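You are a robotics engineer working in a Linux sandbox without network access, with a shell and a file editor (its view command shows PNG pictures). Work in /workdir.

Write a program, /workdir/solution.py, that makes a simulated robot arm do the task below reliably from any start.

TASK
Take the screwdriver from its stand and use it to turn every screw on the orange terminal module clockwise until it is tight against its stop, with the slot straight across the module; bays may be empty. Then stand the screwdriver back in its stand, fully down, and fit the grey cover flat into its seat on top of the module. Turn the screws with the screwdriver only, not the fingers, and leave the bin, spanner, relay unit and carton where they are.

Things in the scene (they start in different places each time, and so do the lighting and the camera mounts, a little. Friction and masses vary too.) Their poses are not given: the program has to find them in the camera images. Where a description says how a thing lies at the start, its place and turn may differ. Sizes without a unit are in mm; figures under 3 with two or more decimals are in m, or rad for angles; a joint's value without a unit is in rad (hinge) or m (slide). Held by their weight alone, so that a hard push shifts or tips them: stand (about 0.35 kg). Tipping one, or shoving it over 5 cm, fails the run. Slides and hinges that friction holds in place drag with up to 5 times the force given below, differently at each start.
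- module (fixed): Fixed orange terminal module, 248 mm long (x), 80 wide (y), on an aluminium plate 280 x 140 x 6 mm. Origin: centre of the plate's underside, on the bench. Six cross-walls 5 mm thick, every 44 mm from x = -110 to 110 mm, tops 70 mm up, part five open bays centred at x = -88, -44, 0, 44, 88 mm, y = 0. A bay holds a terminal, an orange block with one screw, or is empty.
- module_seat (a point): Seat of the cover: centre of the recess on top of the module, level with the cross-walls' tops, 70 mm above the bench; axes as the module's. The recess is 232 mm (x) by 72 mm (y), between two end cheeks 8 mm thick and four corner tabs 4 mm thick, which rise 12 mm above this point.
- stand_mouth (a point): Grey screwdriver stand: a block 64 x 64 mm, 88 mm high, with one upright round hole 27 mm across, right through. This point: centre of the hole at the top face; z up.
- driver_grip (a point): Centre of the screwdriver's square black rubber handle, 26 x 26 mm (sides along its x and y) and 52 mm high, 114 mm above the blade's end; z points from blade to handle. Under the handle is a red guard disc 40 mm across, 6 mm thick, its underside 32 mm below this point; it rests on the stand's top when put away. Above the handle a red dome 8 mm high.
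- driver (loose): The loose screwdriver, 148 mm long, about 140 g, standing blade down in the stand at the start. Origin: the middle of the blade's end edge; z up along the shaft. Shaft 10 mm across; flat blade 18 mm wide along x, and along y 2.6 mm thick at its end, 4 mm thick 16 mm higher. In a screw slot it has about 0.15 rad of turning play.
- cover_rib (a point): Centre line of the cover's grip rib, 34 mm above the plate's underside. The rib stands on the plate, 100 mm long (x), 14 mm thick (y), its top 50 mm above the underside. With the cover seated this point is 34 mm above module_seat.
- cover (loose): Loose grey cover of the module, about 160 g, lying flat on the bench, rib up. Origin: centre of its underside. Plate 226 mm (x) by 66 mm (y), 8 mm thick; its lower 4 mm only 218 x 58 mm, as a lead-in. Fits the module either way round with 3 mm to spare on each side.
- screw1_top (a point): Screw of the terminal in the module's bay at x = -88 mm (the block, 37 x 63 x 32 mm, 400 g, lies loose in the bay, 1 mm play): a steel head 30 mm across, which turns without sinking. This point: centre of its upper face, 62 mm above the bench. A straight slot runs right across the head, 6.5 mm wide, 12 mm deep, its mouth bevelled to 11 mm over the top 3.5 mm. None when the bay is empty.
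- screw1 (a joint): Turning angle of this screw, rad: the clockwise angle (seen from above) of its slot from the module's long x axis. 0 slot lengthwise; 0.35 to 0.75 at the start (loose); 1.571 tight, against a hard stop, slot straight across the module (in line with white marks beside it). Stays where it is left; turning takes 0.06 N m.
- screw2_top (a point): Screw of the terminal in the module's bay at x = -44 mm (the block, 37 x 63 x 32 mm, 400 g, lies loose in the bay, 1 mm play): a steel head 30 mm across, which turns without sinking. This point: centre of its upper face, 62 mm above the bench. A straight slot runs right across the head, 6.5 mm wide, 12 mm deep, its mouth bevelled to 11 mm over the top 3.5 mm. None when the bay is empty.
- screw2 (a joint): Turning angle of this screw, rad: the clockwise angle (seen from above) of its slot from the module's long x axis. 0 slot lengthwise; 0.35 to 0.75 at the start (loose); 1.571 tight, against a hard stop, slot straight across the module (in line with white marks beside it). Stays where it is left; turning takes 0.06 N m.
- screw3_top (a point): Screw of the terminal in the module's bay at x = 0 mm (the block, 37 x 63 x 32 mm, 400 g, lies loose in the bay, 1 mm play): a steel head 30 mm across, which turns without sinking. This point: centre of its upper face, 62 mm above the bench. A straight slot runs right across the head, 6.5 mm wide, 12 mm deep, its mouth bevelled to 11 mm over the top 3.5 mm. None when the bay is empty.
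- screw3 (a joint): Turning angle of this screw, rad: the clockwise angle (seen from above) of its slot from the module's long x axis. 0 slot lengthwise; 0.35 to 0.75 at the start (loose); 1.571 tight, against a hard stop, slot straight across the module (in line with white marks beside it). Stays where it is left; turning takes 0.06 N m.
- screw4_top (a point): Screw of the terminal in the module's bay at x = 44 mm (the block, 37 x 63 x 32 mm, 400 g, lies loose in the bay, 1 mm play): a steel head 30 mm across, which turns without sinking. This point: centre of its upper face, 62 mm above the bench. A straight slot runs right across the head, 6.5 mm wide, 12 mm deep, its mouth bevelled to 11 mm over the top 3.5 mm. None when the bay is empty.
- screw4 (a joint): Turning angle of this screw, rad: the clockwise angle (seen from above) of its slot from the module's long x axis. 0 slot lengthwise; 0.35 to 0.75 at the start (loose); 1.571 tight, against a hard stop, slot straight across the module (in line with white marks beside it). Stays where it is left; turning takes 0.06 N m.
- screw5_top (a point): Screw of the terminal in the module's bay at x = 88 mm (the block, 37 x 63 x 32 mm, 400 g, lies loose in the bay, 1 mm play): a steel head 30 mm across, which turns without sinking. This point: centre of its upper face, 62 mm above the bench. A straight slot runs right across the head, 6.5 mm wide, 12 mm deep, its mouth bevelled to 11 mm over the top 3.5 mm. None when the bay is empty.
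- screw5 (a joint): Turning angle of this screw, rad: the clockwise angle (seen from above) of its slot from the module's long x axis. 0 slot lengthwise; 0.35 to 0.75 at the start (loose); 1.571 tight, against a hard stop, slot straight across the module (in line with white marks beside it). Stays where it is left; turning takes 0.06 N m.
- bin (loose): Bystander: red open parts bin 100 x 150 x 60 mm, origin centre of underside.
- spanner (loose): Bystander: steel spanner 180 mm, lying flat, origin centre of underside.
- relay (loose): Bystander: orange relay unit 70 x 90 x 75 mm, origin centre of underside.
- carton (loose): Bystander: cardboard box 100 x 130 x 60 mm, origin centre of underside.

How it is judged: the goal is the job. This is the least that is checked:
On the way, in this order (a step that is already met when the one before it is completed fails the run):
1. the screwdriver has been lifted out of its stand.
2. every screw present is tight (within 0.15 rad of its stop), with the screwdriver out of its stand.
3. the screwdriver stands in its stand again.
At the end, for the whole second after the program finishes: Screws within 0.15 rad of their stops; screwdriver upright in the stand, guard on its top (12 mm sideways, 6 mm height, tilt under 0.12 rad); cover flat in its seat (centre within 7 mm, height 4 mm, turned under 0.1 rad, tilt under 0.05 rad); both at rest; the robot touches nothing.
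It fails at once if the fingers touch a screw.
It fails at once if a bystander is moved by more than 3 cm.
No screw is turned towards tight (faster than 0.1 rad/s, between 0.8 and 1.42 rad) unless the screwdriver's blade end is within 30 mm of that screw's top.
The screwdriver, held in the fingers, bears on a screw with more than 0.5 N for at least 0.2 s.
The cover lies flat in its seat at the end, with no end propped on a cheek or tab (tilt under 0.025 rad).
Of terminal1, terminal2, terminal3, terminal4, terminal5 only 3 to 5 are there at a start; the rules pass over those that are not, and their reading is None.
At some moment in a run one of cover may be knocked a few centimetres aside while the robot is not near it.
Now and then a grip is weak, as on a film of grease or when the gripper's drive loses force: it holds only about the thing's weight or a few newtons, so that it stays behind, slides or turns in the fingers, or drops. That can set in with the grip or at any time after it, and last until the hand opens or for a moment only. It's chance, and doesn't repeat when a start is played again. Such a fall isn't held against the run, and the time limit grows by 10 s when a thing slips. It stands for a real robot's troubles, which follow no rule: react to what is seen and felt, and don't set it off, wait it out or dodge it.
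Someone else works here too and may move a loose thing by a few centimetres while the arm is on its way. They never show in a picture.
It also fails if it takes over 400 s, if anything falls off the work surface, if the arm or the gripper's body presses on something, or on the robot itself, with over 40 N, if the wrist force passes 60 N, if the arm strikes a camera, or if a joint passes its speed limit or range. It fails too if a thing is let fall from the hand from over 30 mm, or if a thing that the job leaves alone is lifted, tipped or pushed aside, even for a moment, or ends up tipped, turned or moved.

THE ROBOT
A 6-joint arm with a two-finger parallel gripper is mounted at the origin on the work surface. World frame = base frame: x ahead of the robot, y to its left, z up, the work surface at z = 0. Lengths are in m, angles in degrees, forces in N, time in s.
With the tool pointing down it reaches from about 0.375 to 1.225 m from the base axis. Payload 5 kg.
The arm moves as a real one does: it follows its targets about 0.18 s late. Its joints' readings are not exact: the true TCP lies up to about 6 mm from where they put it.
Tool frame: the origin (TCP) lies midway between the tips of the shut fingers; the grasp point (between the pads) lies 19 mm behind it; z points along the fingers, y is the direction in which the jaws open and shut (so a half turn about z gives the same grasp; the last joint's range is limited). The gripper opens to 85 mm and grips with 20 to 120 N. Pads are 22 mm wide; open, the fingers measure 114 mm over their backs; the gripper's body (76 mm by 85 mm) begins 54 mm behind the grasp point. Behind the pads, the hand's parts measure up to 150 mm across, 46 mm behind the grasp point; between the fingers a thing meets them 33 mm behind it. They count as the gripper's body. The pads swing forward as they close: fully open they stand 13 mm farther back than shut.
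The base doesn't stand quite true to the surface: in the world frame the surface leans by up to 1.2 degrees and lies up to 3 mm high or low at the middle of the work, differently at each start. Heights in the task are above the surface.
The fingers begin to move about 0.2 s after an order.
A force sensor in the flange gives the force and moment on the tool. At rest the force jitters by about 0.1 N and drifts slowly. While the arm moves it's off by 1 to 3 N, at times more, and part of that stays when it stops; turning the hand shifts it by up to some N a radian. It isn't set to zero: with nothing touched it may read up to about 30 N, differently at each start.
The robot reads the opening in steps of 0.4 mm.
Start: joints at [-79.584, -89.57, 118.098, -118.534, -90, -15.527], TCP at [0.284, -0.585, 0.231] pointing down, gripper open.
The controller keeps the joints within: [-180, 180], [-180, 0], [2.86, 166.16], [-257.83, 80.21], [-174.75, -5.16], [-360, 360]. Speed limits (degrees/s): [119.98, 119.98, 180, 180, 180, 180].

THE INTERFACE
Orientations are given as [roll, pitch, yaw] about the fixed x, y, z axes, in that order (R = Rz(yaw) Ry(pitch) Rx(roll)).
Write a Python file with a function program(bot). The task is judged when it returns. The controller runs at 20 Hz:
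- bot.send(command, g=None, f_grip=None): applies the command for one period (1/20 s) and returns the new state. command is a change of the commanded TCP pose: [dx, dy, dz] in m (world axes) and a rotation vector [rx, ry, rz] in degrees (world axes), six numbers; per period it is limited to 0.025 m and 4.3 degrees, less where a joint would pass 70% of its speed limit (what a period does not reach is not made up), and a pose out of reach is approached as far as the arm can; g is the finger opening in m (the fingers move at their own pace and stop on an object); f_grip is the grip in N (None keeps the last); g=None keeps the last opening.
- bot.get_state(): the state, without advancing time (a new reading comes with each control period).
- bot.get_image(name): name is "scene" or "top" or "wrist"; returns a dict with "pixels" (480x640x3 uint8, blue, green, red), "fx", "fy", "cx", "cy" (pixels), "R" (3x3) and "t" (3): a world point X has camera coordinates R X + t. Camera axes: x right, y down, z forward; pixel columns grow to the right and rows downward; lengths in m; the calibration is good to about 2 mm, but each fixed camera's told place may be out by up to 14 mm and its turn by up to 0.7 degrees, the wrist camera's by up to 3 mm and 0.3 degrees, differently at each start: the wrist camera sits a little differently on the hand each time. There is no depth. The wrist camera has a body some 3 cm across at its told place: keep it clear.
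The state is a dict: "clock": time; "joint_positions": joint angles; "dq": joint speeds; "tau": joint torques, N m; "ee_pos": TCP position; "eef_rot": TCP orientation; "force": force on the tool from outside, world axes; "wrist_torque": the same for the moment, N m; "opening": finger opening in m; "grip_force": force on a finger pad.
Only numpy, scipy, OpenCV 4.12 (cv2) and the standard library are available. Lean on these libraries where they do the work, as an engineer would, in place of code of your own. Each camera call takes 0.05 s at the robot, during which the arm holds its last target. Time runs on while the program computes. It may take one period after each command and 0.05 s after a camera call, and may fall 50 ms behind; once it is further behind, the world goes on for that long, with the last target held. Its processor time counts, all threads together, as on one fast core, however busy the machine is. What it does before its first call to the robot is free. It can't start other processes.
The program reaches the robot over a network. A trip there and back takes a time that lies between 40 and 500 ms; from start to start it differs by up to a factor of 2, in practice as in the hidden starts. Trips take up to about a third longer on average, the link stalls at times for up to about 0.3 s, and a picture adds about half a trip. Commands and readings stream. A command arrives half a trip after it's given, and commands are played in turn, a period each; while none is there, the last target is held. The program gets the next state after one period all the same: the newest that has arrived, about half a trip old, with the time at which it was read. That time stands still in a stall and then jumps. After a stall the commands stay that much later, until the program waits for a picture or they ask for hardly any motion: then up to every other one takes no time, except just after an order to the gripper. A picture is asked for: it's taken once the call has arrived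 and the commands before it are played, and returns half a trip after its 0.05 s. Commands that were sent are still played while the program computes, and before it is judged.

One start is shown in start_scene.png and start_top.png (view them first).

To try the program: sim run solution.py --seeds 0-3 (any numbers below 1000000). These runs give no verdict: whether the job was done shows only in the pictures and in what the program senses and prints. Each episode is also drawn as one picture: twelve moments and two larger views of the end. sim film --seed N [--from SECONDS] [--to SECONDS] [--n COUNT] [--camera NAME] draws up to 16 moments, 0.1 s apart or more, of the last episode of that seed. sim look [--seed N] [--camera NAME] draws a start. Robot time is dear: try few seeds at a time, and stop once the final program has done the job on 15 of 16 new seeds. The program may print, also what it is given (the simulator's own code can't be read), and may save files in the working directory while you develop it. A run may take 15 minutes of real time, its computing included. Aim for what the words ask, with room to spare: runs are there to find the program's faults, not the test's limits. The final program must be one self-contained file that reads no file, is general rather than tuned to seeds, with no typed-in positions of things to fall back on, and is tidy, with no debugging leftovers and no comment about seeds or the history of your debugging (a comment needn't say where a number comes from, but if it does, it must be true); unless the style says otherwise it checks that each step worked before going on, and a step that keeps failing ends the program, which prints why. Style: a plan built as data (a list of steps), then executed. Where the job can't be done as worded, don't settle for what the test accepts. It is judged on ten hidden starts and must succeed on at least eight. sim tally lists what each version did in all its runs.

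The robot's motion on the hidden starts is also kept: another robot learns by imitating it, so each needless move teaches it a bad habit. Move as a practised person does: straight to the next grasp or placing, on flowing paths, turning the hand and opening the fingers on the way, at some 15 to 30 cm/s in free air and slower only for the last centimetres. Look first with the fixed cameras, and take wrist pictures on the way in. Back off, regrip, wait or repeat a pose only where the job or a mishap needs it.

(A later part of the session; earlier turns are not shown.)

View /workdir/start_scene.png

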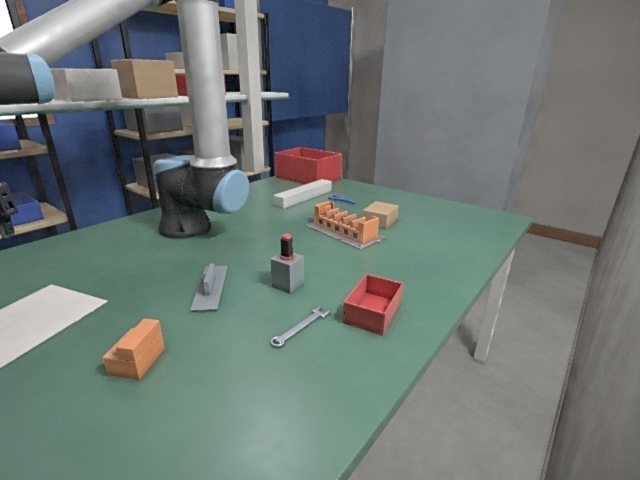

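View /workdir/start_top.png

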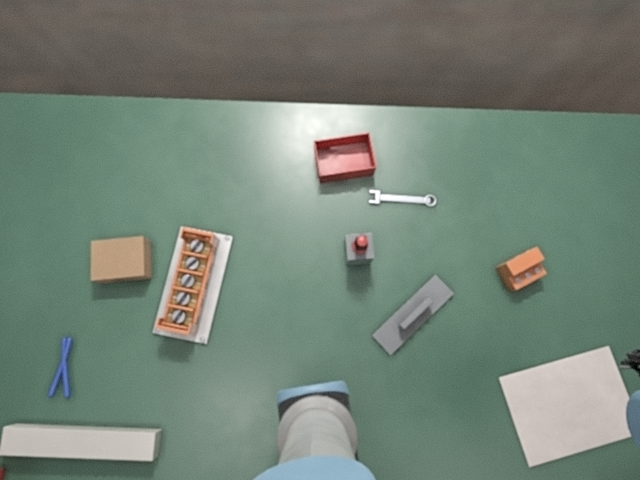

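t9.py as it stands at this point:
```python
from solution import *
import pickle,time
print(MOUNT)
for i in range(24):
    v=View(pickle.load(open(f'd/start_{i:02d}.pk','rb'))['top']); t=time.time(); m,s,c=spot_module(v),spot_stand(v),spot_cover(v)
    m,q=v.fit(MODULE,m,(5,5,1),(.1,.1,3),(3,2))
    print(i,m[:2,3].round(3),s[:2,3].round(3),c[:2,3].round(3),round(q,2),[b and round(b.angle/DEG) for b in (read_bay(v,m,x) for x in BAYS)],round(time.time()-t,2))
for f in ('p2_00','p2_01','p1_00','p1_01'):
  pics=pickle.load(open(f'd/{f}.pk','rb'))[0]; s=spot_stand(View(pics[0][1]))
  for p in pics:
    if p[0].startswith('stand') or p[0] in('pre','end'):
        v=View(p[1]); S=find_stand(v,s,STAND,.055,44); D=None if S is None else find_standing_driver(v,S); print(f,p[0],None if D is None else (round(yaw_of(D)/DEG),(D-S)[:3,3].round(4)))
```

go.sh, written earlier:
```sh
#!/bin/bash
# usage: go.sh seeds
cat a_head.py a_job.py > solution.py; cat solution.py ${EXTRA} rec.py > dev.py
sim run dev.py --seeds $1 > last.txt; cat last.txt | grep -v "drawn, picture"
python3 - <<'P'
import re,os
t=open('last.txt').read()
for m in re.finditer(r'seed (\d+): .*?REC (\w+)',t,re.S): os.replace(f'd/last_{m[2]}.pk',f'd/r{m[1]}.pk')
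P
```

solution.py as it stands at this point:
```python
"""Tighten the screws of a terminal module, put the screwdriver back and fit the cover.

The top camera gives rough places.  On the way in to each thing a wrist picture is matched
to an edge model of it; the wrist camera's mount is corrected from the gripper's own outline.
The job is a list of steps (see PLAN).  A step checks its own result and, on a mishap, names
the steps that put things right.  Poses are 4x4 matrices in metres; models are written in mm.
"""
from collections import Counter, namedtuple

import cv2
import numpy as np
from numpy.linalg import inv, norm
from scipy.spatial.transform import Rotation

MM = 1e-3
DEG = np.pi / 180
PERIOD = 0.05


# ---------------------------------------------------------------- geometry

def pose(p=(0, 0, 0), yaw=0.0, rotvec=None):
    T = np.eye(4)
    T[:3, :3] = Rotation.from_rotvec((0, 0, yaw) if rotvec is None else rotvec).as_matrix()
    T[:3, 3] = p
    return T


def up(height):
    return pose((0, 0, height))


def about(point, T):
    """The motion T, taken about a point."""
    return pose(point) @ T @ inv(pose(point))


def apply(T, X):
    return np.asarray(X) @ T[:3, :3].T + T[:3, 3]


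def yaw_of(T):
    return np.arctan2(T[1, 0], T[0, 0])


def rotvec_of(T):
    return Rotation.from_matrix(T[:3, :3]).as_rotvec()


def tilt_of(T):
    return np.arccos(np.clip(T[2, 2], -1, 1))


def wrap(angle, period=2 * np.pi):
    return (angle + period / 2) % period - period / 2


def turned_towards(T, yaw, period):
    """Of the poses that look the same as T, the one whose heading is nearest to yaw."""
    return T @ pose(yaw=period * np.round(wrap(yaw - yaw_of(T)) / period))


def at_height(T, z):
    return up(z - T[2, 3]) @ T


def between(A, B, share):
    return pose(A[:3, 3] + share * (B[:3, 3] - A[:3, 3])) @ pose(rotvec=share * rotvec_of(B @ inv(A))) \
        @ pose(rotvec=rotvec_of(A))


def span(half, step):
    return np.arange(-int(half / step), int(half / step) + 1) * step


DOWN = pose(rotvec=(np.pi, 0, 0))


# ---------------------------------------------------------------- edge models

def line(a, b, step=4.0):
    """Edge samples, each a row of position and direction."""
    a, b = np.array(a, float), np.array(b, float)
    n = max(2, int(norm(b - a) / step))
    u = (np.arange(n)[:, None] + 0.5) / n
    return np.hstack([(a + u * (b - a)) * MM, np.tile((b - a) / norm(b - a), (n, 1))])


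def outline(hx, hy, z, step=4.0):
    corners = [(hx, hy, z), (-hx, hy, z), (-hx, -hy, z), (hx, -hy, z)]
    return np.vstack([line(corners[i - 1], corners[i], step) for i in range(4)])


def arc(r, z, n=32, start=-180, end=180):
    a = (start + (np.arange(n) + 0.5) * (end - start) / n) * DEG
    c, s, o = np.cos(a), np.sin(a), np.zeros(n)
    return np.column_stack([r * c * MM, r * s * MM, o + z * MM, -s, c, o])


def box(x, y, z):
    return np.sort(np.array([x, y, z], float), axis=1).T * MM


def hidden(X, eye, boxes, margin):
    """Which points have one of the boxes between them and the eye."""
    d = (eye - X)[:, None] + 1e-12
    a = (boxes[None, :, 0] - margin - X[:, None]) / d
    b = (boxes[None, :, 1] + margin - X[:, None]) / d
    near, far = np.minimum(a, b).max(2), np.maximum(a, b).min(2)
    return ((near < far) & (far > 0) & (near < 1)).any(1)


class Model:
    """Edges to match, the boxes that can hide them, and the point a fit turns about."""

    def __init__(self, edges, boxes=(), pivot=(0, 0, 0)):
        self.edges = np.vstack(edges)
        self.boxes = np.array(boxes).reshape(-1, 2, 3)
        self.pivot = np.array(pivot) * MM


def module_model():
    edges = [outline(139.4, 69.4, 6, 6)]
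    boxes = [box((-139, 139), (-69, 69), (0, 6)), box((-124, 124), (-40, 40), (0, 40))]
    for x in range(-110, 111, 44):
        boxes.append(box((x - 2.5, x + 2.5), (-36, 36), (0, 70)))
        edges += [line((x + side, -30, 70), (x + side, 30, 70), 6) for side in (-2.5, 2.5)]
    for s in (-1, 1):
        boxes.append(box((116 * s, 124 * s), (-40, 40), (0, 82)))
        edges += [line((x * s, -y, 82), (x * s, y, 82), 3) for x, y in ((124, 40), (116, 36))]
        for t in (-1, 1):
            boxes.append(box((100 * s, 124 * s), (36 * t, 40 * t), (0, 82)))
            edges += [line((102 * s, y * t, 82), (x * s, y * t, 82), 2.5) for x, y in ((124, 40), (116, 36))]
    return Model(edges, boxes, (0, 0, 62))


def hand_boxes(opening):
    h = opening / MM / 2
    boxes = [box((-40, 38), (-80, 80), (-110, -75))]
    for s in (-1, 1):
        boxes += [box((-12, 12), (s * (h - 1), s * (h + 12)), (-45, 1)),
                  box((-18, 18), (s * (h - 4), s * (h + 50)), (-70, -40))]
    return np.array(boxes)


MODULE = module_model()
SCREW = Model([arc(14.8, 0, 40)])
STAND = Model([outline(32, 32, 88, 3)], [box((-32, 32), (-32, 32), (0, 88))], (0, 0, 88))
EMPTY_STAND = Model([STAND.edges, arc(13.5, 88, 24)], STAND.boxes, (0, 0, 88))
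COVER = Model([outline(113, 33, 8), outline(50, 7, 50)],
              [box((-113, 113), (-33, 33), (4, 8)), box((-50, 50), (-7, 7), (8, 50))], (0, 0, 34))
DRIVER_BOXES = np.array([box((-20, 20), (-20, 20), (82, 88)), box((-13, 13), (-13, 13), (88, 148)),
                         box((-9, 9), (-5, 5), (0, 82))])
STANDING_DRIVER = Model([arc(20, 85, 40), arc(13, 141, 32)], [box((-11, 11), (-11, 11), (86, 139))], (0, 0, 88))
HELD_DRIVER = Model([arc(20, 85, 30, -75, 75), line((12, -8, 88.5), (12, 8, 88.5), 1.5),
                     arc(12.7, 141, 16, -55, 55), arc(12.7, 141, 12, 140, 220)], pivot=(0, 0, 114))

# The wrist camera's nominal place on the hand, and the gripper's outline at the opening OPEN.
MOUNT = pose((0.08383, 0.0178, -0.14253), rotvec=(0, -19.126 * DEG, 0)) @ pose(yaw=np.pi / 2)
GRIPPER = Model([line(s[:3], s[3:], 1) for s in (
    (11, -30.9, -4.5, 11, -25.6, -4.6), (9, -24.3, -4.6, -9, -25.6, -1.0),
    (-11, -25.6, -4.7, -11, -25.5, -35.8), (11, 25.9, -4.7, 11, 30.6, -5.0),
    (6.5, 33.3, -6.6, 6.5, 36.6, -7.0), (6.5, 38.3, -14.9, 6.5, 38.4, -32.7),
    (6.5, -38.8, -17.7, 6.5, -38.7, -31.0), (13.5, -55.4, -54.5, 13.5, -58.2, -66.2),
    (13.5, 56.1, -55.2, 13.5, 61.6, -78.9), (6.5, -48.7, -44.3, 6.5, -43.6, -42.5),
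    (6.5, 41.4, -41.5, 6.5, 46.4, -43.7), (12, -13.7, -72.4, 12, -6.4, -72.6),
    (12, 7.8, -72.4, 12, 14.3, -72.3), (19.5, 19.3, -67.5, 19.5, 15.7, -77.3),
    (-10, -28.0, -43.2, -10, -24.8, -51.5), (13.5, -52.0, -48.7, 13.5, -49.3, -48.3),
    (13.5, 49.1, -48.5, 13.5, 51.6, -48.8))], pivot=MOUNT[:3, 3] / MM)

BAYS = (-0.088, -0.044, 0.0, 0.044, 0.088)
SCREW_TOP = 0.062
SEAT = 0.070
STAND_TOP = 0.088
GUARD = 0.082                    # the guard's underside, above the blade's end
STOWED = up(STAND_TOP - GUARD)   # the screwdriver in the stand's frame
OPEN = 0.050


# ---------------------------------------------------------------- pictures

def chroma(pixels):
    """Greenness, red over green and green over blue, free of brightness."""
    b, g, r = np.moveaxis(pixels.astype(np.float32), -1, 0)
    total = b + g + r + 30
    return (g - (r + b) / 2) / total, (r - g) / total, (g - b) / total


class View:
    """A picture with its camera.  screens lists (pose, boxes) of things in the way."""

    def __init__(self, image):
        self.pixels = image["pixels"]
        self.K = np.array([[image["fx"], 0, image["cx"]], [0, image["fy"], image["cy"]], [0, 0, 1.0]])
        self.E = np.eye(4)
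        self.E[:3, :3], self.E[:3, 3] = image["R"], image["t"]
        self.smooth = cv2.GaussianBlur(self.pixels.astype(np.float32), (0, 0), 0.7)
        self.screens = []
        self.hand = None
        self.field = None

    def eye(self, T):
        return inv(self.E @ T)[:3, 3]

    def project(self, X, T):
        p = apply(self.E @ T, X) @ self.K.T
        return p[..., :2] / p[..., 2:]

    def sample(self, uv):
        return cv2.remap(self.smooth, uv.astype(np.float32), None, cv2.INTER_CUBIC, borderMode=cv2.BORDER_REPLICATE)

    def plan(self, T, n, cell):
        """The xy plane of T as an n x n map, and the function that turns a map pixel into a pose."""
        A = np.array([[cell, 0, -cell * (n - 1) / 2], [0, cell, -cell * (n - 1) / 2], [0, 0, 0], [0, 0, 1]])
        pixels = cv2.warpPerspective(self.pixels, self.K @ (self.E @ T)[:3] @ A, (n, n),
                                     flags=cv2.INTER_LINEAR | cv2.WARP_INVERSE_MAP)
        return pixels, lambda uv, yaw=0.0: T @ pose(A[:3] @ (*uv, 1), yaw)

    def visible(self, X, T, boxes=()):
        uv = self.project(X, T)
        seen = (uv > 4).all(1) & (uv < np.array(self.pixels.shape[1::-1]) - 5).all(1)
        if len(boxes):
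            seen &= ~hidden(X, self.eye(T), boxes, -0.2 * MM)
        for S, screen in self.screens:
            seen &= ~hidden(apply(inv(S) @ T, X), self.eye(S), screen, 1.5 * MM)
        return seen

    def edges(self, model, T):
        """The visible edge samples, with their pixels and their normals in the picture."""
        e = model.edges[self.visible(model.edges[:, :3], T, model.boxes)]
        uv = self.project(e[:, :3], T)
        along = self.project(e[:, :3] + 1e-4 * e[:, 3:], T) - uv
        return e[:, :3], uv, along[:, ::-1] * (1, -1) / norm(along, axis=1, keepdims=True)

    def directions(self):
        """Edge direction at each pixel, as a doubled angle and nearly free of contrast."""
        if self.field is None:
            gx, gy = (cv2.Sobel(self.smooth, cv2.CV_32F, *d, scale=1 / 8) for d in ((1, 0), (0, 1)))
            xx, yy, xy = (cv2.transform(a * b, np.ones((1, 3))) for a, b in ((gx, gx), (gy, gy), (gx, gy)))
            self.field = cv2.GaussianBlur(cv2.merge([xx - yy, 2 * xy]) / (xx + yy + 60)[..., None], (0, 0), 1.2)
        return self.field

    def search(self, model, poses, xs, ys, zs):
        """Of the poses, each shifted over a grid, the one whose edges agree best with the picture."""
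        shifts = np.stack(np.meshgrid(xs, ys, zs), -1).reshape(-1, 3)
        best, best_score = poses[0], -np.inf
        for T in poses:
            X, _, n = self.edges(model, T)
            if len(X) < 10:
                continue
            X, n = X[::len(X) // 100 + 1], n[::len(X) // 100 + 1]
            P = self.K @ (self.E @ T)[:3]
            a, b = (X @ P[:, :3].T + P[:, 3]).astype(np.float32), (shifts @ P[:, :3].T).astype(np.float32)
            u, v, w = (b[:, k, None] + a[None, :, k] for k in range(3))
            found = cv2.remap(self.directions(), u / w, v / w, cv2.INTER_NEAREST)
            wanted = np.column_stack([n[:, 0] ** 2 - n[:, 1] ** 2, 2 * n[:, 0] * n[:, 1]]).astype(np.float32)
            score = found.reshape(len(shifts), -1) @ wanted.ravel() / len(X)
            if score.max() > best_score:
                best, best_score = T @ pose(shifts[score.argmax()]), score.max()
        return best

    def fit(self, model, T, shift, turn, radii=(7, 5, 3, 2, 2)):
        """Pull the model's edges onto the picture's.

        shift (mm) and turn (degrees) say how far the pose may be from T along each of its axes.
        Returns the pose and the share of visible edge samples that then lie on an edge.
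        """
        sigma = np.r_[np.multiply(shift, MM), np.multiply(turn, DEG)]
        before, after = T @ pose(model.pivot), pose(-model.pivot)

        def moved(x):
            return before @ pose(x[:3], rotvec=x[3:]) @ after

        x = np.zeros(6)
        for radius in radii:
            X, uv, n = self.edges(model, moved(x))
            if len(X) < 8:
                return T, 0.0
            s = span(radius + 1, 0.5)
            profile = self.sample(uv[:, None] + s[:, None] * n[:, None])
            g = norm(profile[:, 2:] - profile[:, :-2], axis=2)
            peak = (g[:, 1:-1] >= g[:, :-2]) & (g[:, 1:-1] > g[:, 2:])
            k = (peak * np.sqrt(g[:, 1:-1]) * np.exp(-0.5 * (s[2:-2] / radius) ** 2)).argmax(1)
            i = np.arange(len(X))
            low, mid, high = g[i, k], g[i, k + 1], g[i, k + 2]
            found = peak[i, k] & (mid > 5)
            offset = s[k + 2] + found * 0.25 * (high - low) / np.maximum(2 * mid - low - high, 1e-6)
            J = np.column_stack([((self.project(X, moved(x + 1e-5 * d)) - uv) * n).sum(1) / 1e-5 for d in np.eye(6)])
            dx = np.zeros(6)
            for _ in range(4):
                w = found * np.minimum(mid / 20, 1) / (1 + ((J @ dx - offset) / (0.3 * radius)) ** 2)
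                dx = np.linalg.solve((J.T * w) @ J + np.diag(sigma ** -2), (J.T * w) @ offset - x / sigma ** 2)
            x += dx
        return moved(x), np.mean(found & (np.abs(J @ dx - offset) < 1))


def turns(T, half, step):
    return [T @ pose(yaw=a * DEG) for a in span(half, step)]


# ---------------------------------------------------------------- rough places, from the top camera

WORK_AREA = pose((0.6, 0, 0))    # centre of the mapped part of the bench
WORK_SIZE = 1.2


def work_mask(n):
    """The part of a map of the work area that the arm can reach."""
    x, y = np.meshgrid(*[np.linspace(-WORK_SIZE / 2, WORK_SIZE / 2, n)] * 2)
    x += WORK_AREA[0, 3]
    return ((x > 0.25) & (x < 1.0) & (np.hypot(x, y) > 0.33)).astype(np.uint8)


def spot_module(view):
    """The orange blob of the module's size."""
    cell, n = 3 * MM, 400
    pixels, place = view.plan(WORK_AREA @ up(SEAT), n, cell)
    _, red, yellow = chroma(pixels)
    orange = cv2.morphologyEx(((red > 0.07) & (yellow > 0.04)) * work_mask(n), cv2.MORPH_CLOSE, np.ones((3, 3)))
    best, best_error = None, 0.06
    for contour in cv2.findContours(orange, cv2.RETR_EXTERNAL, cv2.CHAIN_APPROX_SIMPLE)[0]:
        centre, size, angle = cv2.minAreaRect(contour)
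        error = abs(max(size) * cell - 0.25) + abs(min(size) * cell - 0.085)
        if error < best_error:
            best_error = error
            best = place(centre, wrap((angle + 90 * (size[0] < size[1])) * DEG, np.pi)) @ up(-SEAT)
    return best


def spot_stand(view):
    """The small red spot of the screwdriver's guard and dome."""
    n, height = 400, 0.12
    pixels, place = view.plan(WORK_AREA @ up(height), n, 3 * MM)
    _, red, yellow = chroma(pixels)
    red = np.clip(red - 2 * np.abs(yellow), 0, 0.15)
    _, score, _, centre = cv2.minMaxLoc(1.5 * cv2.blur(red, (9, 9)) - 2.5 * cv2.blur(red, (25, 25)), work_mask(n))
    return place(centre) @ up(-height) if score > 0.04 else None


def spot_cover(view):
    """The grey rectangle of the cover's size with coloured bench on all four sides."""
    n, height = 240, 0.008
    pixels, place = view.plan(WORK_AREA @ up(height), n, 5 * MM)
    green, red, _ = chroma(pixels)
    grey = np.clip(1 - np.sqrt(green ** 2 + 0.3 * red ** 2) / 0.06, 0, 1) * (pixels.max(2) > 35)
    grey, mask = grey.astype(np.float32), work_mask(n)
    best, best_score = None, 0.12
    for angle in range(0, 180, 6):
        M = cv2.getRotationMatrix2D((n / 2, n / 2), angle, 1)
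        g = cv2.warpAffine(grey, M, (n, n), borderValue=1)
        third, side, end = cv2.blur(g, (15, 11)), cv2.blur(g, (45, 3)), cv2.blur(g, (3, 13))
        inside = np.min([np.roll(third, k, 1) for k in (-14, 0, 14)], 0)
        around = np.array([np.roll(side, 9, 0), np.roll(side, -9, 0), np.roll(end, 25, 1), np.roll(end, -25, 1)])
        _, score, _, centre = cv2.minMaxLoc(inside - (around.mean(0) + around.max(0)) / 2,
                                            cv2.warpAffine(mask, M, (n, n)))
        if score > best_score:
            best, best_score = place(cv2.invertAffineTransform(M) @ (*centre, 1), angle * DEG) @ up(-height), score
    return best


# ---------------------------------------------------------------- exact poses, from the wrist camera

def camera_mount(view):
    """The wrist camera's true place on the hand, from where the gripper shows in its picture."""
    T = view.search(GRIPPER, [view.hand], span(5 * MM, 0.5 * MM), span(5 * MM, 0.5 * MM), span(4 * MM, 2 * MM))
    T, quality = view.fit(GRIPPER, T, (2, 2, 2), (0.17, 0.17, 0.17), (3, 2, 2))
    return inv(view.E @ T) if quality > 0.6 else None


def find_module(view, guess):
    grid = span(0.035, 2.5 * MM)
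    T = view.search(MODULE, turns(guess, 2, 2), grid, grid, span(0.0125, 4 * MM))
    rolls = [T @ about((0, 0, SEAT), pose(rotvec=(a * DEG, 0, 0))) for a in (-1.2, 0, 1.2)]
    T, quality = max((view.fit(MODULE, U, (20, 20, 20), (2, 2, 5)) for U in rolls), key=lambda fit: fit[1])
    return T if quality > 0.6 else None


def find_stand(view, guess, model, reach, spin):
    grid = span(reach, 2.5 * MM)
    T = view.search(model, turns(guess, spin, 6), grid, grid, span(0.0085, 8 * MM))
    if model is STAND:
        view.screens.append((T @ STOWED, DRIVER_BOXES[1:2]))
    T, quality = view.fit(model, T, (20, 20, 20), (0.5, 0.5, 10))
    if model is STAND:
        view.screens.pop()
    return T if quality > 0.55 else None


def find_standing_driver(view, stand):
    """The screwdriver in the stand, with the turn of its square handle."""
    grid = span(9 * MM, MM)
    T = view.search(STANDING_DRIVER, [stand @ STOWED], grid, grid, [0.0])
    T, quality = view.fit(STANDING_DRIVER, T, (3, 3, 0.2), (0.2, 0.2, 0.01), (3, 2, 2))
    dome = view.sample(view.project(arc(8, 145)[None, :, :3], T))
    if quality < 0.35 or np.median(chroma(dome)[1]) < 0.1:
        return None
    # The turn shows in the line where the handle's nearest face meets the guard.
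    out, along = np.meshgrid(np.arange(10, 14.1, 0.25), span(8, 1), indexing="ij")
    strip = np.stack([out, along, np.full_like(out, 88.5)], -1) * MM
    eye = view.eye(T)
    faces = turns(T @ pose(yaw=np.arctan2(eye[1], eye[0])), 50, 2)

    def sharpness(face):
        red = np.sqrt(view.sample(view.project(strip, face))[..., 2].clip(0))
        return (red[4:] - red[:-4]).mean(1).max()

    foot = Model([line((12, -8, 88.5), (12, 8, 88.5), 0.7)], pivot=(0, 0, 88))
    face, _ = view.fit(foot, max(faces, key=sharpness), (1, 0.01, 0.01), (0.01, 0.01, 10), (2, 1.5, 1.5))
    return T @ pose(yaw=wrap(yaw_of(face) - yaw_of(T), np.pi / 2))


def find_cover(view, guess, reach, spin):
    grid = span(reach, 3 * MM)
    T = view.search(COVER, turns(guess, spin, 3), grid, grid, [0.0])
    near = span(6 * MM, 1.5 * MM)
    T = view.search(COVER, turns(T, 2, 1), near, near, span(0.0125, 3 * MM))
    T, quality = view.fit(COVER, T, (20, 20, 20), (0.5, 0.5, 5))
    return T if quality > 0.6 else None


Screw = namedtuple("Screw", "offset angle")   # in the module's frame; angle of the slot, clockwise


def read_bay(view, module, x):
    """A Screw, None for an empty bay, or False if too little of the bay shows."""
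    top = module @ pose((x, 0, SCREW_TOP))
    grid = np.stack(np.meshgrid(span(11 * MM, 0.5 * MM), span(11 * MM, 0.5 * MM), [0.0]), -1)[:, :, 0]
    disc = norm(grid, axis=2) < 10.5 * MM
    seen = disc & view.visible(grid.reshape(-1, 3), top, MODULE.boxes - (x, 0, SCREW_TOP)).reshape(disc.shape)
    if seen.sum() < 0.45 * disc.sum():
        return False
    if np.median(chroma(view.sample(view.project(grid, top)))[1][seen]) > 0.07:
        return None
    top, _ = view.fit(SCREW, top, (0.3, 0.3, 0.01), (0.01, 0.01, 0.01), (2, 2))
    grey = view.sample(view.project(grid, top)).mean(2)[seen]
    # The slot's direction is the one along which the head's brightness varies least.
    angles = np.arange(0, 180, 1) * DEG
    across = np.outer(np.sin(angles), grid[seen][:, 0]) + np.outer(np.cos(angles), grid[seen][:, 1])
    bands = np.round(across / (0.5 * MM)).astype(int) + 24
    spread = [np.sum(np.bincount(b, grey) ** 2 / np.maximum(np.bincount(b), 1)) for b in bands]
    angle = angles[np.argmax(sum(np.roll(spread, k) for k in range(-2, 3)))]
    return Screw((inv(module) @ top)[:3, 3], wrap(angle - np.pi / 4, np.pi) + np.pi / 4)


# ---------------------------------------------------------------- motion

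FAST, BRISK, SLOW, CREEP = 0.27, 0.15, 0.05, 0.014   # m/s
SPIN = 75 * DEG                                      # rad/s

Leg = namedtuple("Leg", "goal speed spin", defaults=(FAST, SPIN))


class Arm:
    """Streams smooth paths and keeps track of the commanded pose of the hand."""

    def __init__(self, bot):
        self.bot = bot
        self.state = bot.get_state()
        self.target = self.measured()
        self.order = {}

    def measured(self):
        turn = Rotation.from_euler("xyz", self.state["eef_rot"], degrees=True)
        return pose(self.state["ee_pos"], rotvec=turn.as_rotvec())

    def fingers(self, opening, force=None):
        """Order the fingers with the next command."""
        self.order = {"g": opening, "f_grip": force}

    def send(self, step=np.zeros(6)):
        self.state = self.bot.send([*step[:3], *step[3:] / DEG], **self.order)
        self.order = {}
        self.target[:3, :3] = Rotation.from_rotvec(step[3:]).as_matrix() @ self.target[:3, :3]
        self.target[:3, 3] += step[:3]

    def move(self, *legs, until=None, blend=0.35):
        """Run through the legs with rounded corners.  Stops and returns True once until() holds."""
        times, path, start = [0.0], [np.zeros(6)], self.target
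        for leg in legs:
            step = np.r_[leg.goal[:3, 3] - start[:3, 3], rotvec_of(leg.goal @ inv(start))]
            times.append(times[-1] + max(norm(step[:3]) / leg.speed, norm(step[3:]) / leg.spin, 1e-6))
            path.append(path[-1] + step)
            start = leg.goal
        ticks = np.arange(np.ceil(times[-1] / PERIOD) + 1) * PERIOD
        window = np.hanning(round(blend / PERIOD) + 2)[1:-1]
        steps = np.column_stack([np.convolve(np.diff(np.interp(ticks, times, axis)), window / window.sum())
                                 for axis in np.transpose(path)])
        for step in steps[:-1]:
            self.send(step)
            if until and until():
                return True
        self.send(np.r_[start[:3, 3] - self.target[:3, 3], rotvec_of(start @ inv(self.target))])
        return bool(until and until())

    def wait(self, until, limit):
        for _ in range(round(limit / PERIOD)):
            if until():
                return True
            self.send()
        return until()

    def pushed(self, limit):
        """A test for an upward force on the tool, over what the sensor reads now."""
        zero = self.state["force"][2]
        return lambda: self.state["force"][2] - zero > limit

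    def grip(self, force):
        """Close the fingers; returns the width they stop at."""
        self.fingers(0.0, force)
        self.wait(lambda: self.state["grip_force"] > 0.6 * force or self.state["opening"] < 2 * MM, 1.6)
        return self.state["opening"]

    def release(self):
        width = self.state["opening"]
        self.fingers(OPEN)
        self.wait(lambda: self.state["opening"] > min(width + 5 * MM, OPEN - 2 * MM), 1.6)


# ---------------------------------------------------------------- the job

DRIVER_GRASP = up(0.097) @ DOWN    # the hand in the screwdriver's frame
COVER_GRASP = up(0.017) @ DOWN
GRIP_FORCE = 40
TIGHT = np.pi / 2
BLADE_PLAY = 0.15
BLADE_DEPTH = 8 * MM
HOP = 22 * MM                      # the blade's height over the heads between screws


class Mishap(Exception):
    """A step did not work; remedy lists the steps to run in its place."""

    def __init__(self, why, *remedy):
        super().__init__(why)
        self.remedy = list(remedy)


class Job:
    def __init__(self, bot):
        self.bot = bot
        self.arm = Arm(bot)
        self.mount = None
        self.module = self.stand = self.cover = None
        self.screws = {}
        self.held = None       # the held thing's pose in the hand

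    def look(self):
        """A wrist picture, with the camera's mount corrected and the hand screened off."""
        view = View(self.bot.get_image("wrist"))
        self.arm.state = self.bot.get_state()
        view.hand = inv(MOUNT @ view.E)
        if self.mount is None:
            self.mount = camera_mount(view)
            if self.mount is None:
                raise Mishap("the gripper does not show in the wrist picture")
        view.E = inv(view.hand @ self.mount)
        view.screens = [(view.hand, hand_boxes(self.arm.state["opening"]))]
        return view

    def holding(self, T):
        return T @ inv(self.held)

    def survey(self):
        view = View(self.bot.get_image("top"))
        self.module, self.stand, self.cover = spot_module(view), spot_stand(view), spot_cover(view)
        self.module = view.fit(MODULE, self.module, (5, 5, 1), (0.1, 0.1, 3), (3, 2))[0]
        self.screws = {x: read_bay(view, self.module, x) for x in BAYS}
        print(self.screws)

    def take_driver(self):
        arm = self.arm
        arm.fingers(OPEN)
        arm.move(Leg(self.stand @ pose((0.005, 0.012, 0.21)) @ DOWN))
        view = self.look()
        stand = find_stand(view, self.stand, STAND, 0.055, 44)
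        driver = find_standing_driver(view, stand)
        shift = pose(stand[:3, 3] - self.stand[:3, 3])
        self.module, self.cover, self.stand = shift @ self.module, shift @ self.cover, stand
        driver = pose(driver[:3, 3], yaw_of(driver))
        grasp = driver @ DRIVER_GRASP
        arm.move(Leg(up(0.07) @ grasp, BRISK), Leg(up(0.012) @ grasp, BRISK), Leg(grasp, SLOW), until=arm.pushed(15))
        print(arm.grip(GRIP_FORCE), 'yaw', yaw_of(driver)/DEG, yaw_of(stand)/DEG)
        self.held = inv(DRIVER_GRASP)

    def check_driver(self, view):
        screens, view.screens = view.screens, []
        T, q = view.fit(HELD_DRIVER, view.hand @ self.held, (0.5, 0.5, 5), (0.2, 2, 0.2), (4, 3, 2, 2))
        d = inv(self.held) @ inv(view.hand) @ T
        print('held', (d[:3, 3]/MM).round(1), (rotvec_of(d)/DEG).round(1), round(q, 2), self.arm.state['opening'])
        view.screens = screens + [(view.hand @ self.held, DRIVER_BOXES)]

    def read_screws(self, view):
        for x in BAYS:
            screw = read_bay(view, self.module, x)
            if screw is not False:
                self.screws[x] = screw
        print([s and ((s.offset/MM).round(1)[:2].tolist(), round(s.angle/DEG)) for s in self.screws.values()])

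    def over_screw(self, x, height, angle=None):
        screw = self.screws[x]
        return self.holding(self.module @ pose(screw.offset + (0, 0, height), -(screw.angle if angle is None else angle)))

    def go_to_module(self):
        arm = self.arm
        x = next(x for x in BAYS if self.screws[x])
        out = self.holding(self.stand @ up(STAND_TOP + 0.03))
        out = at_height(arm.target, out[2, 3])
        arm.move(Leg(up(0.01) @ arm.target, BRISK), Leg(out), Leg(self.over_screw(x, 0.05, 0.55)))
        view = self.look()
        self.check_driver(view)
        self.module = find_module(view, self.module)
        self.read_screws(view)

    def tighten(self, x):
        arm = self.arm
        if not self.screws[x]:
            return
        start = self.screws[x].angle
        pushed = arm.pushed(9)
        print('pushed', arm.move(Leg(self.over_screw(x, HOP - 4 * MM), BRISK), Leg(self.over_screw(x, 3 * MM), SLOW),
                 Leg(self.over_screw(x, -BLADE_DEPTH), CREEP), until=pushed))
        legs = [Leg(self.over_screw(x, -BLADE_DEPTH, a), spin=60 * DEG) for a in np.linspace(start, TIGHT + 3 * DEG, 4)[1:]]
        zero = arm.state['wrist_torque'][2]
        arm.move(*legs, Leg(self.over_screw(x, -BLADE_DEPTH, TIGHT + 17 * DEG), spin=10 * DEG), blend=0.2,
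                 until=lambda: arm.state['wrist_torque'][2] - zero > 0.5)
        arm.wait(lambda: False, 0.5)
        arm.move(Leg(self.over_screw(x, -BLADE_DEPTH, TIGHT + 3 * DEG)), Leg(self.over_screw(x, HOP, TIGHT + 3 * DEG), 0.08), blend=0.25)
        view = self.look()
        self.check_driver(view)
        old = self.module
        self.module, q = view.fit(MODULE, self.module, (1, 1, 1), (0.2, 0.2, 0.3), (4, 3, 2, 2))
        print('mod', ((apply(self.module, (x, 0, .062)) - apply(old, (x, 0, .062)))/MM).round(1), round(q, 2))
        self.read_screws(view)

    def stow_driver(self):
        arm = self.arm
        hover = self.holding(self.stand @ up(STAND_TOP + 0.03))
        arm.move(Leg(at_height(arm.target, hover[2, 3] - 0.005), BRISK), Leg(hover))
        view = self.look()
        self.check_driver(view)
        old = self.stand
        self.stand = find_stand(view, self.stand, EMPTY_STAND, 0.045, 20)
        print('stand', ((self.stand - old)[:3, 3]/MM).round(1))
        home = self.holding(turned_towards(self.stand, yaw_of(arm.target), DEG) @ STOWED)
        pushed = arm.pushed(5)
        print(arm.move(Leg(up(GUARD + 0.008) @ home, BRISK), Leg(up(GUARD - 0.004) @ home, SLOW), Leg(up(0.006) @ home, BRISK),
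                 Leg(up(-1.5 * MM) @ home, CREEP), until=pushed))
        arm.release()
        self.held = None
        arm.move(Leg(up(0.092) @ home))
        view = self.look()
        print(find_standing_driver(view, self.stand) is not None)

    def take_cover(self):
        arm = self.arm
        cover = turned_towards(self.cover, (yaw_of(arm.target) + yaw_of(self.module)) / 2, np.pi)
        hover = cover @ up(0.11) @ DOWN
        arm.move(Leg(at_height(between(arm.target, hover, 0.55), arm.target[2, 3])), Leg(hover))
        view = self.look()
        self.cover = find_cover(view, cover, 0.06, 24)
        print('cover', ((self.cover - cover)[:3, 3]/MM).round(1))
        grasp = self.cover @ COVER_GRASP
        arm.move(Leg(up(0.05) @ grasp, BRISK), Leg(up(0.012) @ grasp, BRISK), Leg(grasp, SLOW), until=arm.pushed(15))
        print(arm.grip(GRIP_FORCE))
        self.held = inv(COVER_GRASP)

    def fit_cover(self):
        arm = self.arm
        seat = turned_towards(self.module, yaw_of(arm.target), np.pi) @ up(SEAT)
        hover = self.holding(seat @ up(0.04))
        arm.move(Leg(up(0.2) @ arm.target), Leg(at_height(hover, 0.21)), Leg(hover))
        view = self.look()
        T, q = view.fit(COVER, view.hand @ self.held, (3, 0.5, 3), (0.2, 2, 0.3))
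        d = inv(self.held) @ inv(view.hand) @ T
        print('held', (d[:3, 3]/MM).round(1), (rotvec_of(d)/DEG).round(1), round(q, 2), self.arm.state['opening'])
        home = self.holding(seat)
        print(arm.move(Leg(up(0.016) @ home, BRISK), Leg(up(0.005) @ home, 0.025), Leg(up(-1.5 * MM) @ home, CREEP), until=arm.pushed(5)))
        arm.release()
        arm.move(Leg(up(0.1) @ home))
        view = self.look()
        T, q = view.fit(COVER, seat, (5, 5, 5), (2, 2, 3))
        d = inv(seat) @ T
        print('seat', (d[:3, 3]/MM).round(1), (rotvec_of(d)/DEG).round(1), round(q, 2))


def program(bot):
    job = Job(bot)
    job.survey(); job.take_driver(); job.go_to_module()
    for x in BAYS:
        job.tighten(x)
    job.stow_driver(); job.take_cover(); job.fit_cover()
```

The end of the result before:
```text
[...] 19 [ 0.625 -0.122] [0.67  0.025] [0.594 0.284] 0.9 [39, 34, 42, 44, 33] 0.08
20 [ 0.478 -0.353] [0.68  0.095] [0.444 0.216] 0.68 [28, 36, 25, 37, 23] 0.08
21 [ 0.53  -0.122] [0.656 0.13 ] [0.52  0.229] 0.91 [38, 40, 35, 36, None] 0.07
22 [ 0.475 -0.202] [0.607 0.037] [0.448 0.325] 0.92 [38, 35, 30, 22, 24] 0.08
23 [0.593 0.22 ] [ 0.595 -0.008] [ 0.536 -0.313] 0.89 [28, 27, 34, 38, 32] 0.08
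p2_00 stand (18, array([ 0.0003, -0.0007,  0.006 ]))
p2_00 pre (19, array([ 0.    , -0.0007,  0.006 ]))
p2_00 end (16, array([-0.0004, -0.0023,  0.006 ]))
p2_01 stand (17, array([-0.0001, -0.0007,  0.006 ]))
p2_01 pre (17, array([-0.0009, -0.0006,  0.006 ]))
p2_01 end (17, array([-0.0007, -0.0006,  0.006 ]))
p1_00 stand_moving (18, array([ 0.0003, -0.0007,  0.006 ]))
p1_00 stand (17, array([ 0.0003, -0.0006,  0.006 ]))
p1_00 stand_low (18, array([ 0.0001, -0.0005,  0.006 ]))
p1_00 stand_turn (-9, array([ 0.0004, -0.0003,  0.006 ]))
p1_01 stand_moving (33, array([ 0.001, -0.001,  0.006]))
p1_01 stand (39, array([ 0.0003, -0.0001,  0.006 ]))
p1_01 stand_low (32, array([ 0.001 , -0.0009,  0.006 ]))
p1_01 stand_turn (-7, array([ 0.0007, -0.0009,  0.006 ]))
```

```bash
cd /workdir; python3 - <<'E'
s=open('a_head.py').read()
s=s.replace("""    grey = np.clip(1 - np.sqrt(green ** 2 + 0.3 * red ** 2) / 0.06, 0, 1) * (pixels.max(2) > 35)
    grey, mask = grey.astype(np.float32), work_mask(n)
    best, best_score = None, 0.12
""","""    bench = np.clip(cv2.dilate(cv2.blur(green, (5, 5)), np.ones((17, 17))), 0.02, 0.07)   # paler in glare
    grey, mask = np.clip(1 - np.sqrt(green ** 2 + 0.3 * red ** 2) / bench, 0, 1), work_mask(n)
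    best, best_score = None, 0.2
""").replace("            best, best_score = place(cv2.invert","            global SC; SC=score\n            best, best_score = place(cv2.invert")
a=s.index("    # The turn shows in the line"); b=s.index("def find_cover")
s=s[:a]+'''    # The handle's turn shows in which part of the guard's near half it blacks out.
    eye = view.eye(T)
    towards = np.arctan2(eye[1], eye[0]) / DEG
    X = np.vstack([arc(r, 88.5, 48, towards - 75, towards + 75)[:, :3] for r in np.arange(12, 16.6, 0.5)])
    blue, green, red = view.sample(view.project(X[None], T))[0].T
    redness = np.log(red.clip(0) + 10) + 3 * (red - green) / (red + green + 20)
    redness = redness.reshape(-1, 48)
    redness = (redness - redness.mean(1, keepdims=True)).ravel()
    bearing = np.arctan2(X[:, 1], X[:, 0])
    turn = -np.angle(-np.sum(redness * np.exp(-4j * bearing)) * -1) / 4
    return T @ pose(yaw=turn)


'''+s[b:]
open('a_head.py','w').write(s)
E
cat a_head.py a_job.py > solution.py; sed -i 's/round(q,2),/round(q,2),round(solution.SC,2),/; 1a import solution' t9.py; python3 t9.py | tail -38
```

```text
0 [0.553 0.199] [0.554 0.028] [ 0.59  -0.277] 0.65 0.9 [24, 28, 35, 38, 27] 0.08
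1 [ 0.433 -0.218] [ 0.598 -0.025] [0.504 0.298] 0.87 0.88 [33, 44, 23, 30, 30] 0.07
2 [0.535 0.25 ] [ 0.646 -0.095] [ 0.628 -0.313] 0.81 0.93 [35, 29, 33, 33, 40] 0.07
3 [ 0.548 -0.218] [0.548 0.086] [0.59  0.276] 0.92 0.89 [26, 33, 29, 36, 35] 0.07
4 [0.496 0.304] [0.686 0.112] [ 0.5   -0.146] 0.8 0.94 [26, 43, 31, 35, None] 0.07
5 [ 0.559 -0.203] [0.583 0.037] [0.613 0.221] 0.82 0.89 [25, 38, None, None, 33] 0.06
6 [0.461 0.204] [0.568 0.016] [ 0.646 -0.162] 0.81 0.85 [33, 43, None, 41, 29] 0.07
7 [ 0.463 -0.232] [ 0.622 -0.095] [0.649 0.183] 0.9 0.84 [36, None, 28, None, 37] 0.06
8 [0.554 0.29 ] [ 0.586 -0.124] [ 0.502 -0.297] 0.87 0.88 [31, None, 40, 23, 43] 0.07
9 [ 0.524 -0.306] [0.622 0.025] [0.519 0.275] 0.9 0.92 [21, 22, 41, 22, 24] 0.07
10 [0.596 0.219] [ 0.662 -0.062] [ 0.475 -0.258] 0.65 0.93 [23, 21, 23, 27, None] 0.07
11 [0.56  0.156] [ 0.67  -0.011] [ 0.578 -0.279] 0.82 0.9 [24, 34, 27, None, None] 0.07
12 [ 0.588 -0.146] [0.613 0.034] [0.51  0.214] 0.9 0.84 [38, 23, None, 26, None] 0.07
13 [ 0.554 -0.27 ] [0.554 0.104] [0.478 0.223] 0.86 0.89 [None, 34, 25, 20, 40] 0.07
14 [ 0.453 -0.323] [ 0.688 -0.062] [0.422 0.147] 0.74 0.9 [26, 34, 22, 38, 33] 0.07
15 [0.586 0.148] [ 0.592 -0.014] [ 0.652 -0.266] 0.9 0.52 [28, None, None, 29, 23] 0.07
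16 [ 0.493 -0.233] [0.619 0.046] [0.428 0.135] 0.83 0.86 [45, None, 43, 44, 38] 0.07
17 [0.608 0.243] [0.487 0.031] [ 0.563 -0.193] 0.69 0.83 [21, None, 28, 32, None] 0.07
18 [ 0.548 -0.163] [0.514 0.043] [0.573 0.29 ] 0.76 0.9 [28, 35, 38, 21, 22] 0.07
19 [ 0.625 -0.122] [0.67  0.025] [0.594 0.284] 0.9 0.88 [39, 34, 42, 44, 33] 0.07
20 [ 0.478 -0.353] [0.68  0.095] [0.444 0.216] 0.68 0.94 [28, 36, 25, 37, 23] 0.07
21 [ 0.53  -0.122] [0.656 0.13 ] [0.52  0.229] 0.91 0.79 [38, 40, 35, 36, None] 0.07
22 [ 0.475 -0.202] [0.607 0.037] [0.448 0.325] 0.92 0.88 [38, 35, 30, 22, 24] 0.07
23 [0.593 0.22 ] [ 0.595 -0.008] [ 0.536 -0.313] 0.89 0.91 [28, 27, 34, 38, 32] 0.08
p2_00 stand (16, array([ 0.0003, -0.0007,  0.006 ]))
p2_00 pre (17, array([ 0.    , -0.0007,  0.006 ]))
p2_00 end (15, array([-0.0004, -0.0023,  0.006 ]))
p2_01 stand (17, array([-0.0001, -0.0007,  0.006 ]))
p2_01 pre (20, array([-0.0009, -0.0006,  0.006 ]))
p2_01 end (20, array([-0.0007, -0.0006,  0.006 ]))
p1_00 stand_moving (15, array([ 0.0003, -0.0007,  0.006 ]))
p1_00 stand (14, array([ 0.0003, -0.0006,  0.006 ]))
p1_00 stand_low (14, array([ 0.0001, -0.0005,  0.006 ]))
p1_00 stand_turn (15, array([ 0.0004, -0.0003,  0.006 ]))
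p1_01 stand_moving (-1, array([ 0.001, -0.001,  0.006]))
p1_01 stand (-4, array([ 0.0003, -0.0001,  0.006 ]))
p1_01 stand_low (-1, array([ 0.001 , -0.0009,  0.006 ]))
p1_01 stand_turn (-4, array([ 0.0007, -0.0009,  0.006 ]))
```

```bash
cd /workdir; python3 - <<'E'
s=open('a_head.py').read()
s=s.replace("            global SC; SC=score\n","").replace("best, best_score = None, 0.2\n","best, best_score = None, 0.25\n")
a=s.index("    blue, green, red = view.sample(view.project(X[None]"); b=s.index("def find_cover")
s=s[:a]+'''    _, green, red = view.sample(view.project(X[None], T))[0].clip(0).T
    redness = (np.log(red + 10) + 3 * (red - green) / (red + green + 20)).reshape(-1, 48)
    redness = (redness - redness.mean(1, keepdims=True)).ravel()
    turn = np.angle(np.sum(redness * np.exp(4j * np.arctan2(X[:, 1], X[:, 0])))) / 4
    face = T @ pose(yaw=towards * DEG + wrap(turn - towards * DEG, np.pi / 2))
    face, _ = view.fit(HANDLE_FOOT, face, (1, 0.01, 0.01), (0.01, 0.01, 10), (2, 1.5, 1.5))
    return T @ pose(yaw=wrap(yaw_of(face) - yaw_of(T), np.pi / 2))


'''+s[b:]
s=s.replace("HELD_DRIVER = Model","HANDLE_FOOT = Model([line((12, -8, 88.5), (12, 8, 88.5), 0.7)], pivot=(0, 0, 88))\nHELD_DRIVER = Model")
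open('a_head.py','w').write(s)
E
cat a_head.py a_job.py > solution.py; sed -i 's/round(solution.SC,2),//' t9.py; python3 t9.py | tail -14; ./go.sh 7
```

```text
p2_00 stand (18, array([ 0.0003, -0.0007,  0.006 ]))
p2_00 pre (19, array([ 0.    , -0.0007,  0.006 ]))
p2_00 end (16, array([-0.0004, -0.0023,  0.006 ]))
p2_01 stand (17, array([-0.0001, -0.0007,  0.006 ]))
p2_01 pre (17, array([-0.0009, -0.0006,  0.006 ]))
p2_01 end (17, array([-0.0007, -0.0006,  0.006 ]))
p1_00 stand_moving (18, array([ 0.0003, -0.0007,  0.006 ]))
p1_00 stand (18, array([ 0.0003, -0.0006,  0.006 ]))
p1_00 stand_low (19, array([ 0.0001, -0.0005,  0.006 ]))
p1_00 stand_turn (19, array([ 0.0004, -0.0003,  0.006 ]))
p1_01 stand_moving (-7, array([ 0.001, -0.001,  0.006]))
p1_01 stand (-6, array([ 0.0003, -0.0001,  0.006 ]))
p1_01 stand_low (-6, array([ 0.001 , -0.0009,  0.006 ]))
p1_01 stand_turn (-7, array([ 0.0007, -0.0009,  0.006 ]))
seed 7: ran (44.38 s, 0.41 s of it while the program computed)
  peaks (forces smoothed over 0.04 s; joint_speed as a share of its limit): {'wrist_N': 27.27, 'joint_speed': 0.37}; upsets: ['cover knocked at 12.8 s']
  printed:
    {-0.088: Screw(offset=array([-8.78722052e-02,  4.66541826e-05,  6.19999980e-02]), angle=np.float64(0.6283185307179586)), -0.044: None, 0.0: Screw(offset=array([6.62165629e-05, 4.38082817e-06, 6.20000090e-02]), angle=np.float64(0.4886921905584123)), 0.044: None, 0.088: Screw(offset=array([8.81049147e-02, 5.01541516e-05, 6.20000145e-02]), angle=np.float64(0.6457718232379019))}
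    0.025527 yaw 17.470494341140657 -5.828883992808803
    held [-1.2  0.1 -0.9] [-0.   0.7  0. ] 0.78 0.025527
    [([-87.8, -0.0], 36), None, ([0.2, -0.1], 28), None, ([88.1, 0.1], 37)]
    pushed False
    held [-1.3  0.2 -0.8] [ 0.1  0.8 -0. ] 0.6 0.025527
    mod [0.8 0.3 0.4] 0.94
    [([-87.8, -0.0], 36), None, ([0.2, -0.1], 28), None, ([88.2, -0.1], 38)]
    pushed False
    held [-0.9  0.2 -0.9] [0.1 0.5 0. ] 0.6 0.025527
    mod [-0.6  0.   0.2] 0.98
    [([-87.9, 0.1], 91), None, ([0.2, -0.1], 28), None, ([88.1, -0.0], 39)]
    pushed False
    held [-1.   0.5 -0.8] [ 0.1  0.6 -0. ] 0.65 0.025527
    mod [-0.4  0.2 -0.1] 0.97
    [([-87.9, 0.0], 91), None, ([0.5, 0.1], 90), None, ([88.1, -0.0], 39)]
    held [-1.3 -0.1 -0.4] [-0.   0.8  0. ] 0.62 0.025527
    stand [ 0.1  0.  -0.1]
    False
    True
    cover [-53.3  17.    2.4]
    0.013715999999999999
    held [ 1.6  0.5 -0.6] [ 0.1 -0.7  0. ] 0.85 0.013715999999999999
    False
    seat [-0.6  0.  -1.3] [-1.6 -0.1 -0.1] 0.82
    REC fed36e
1 run
```

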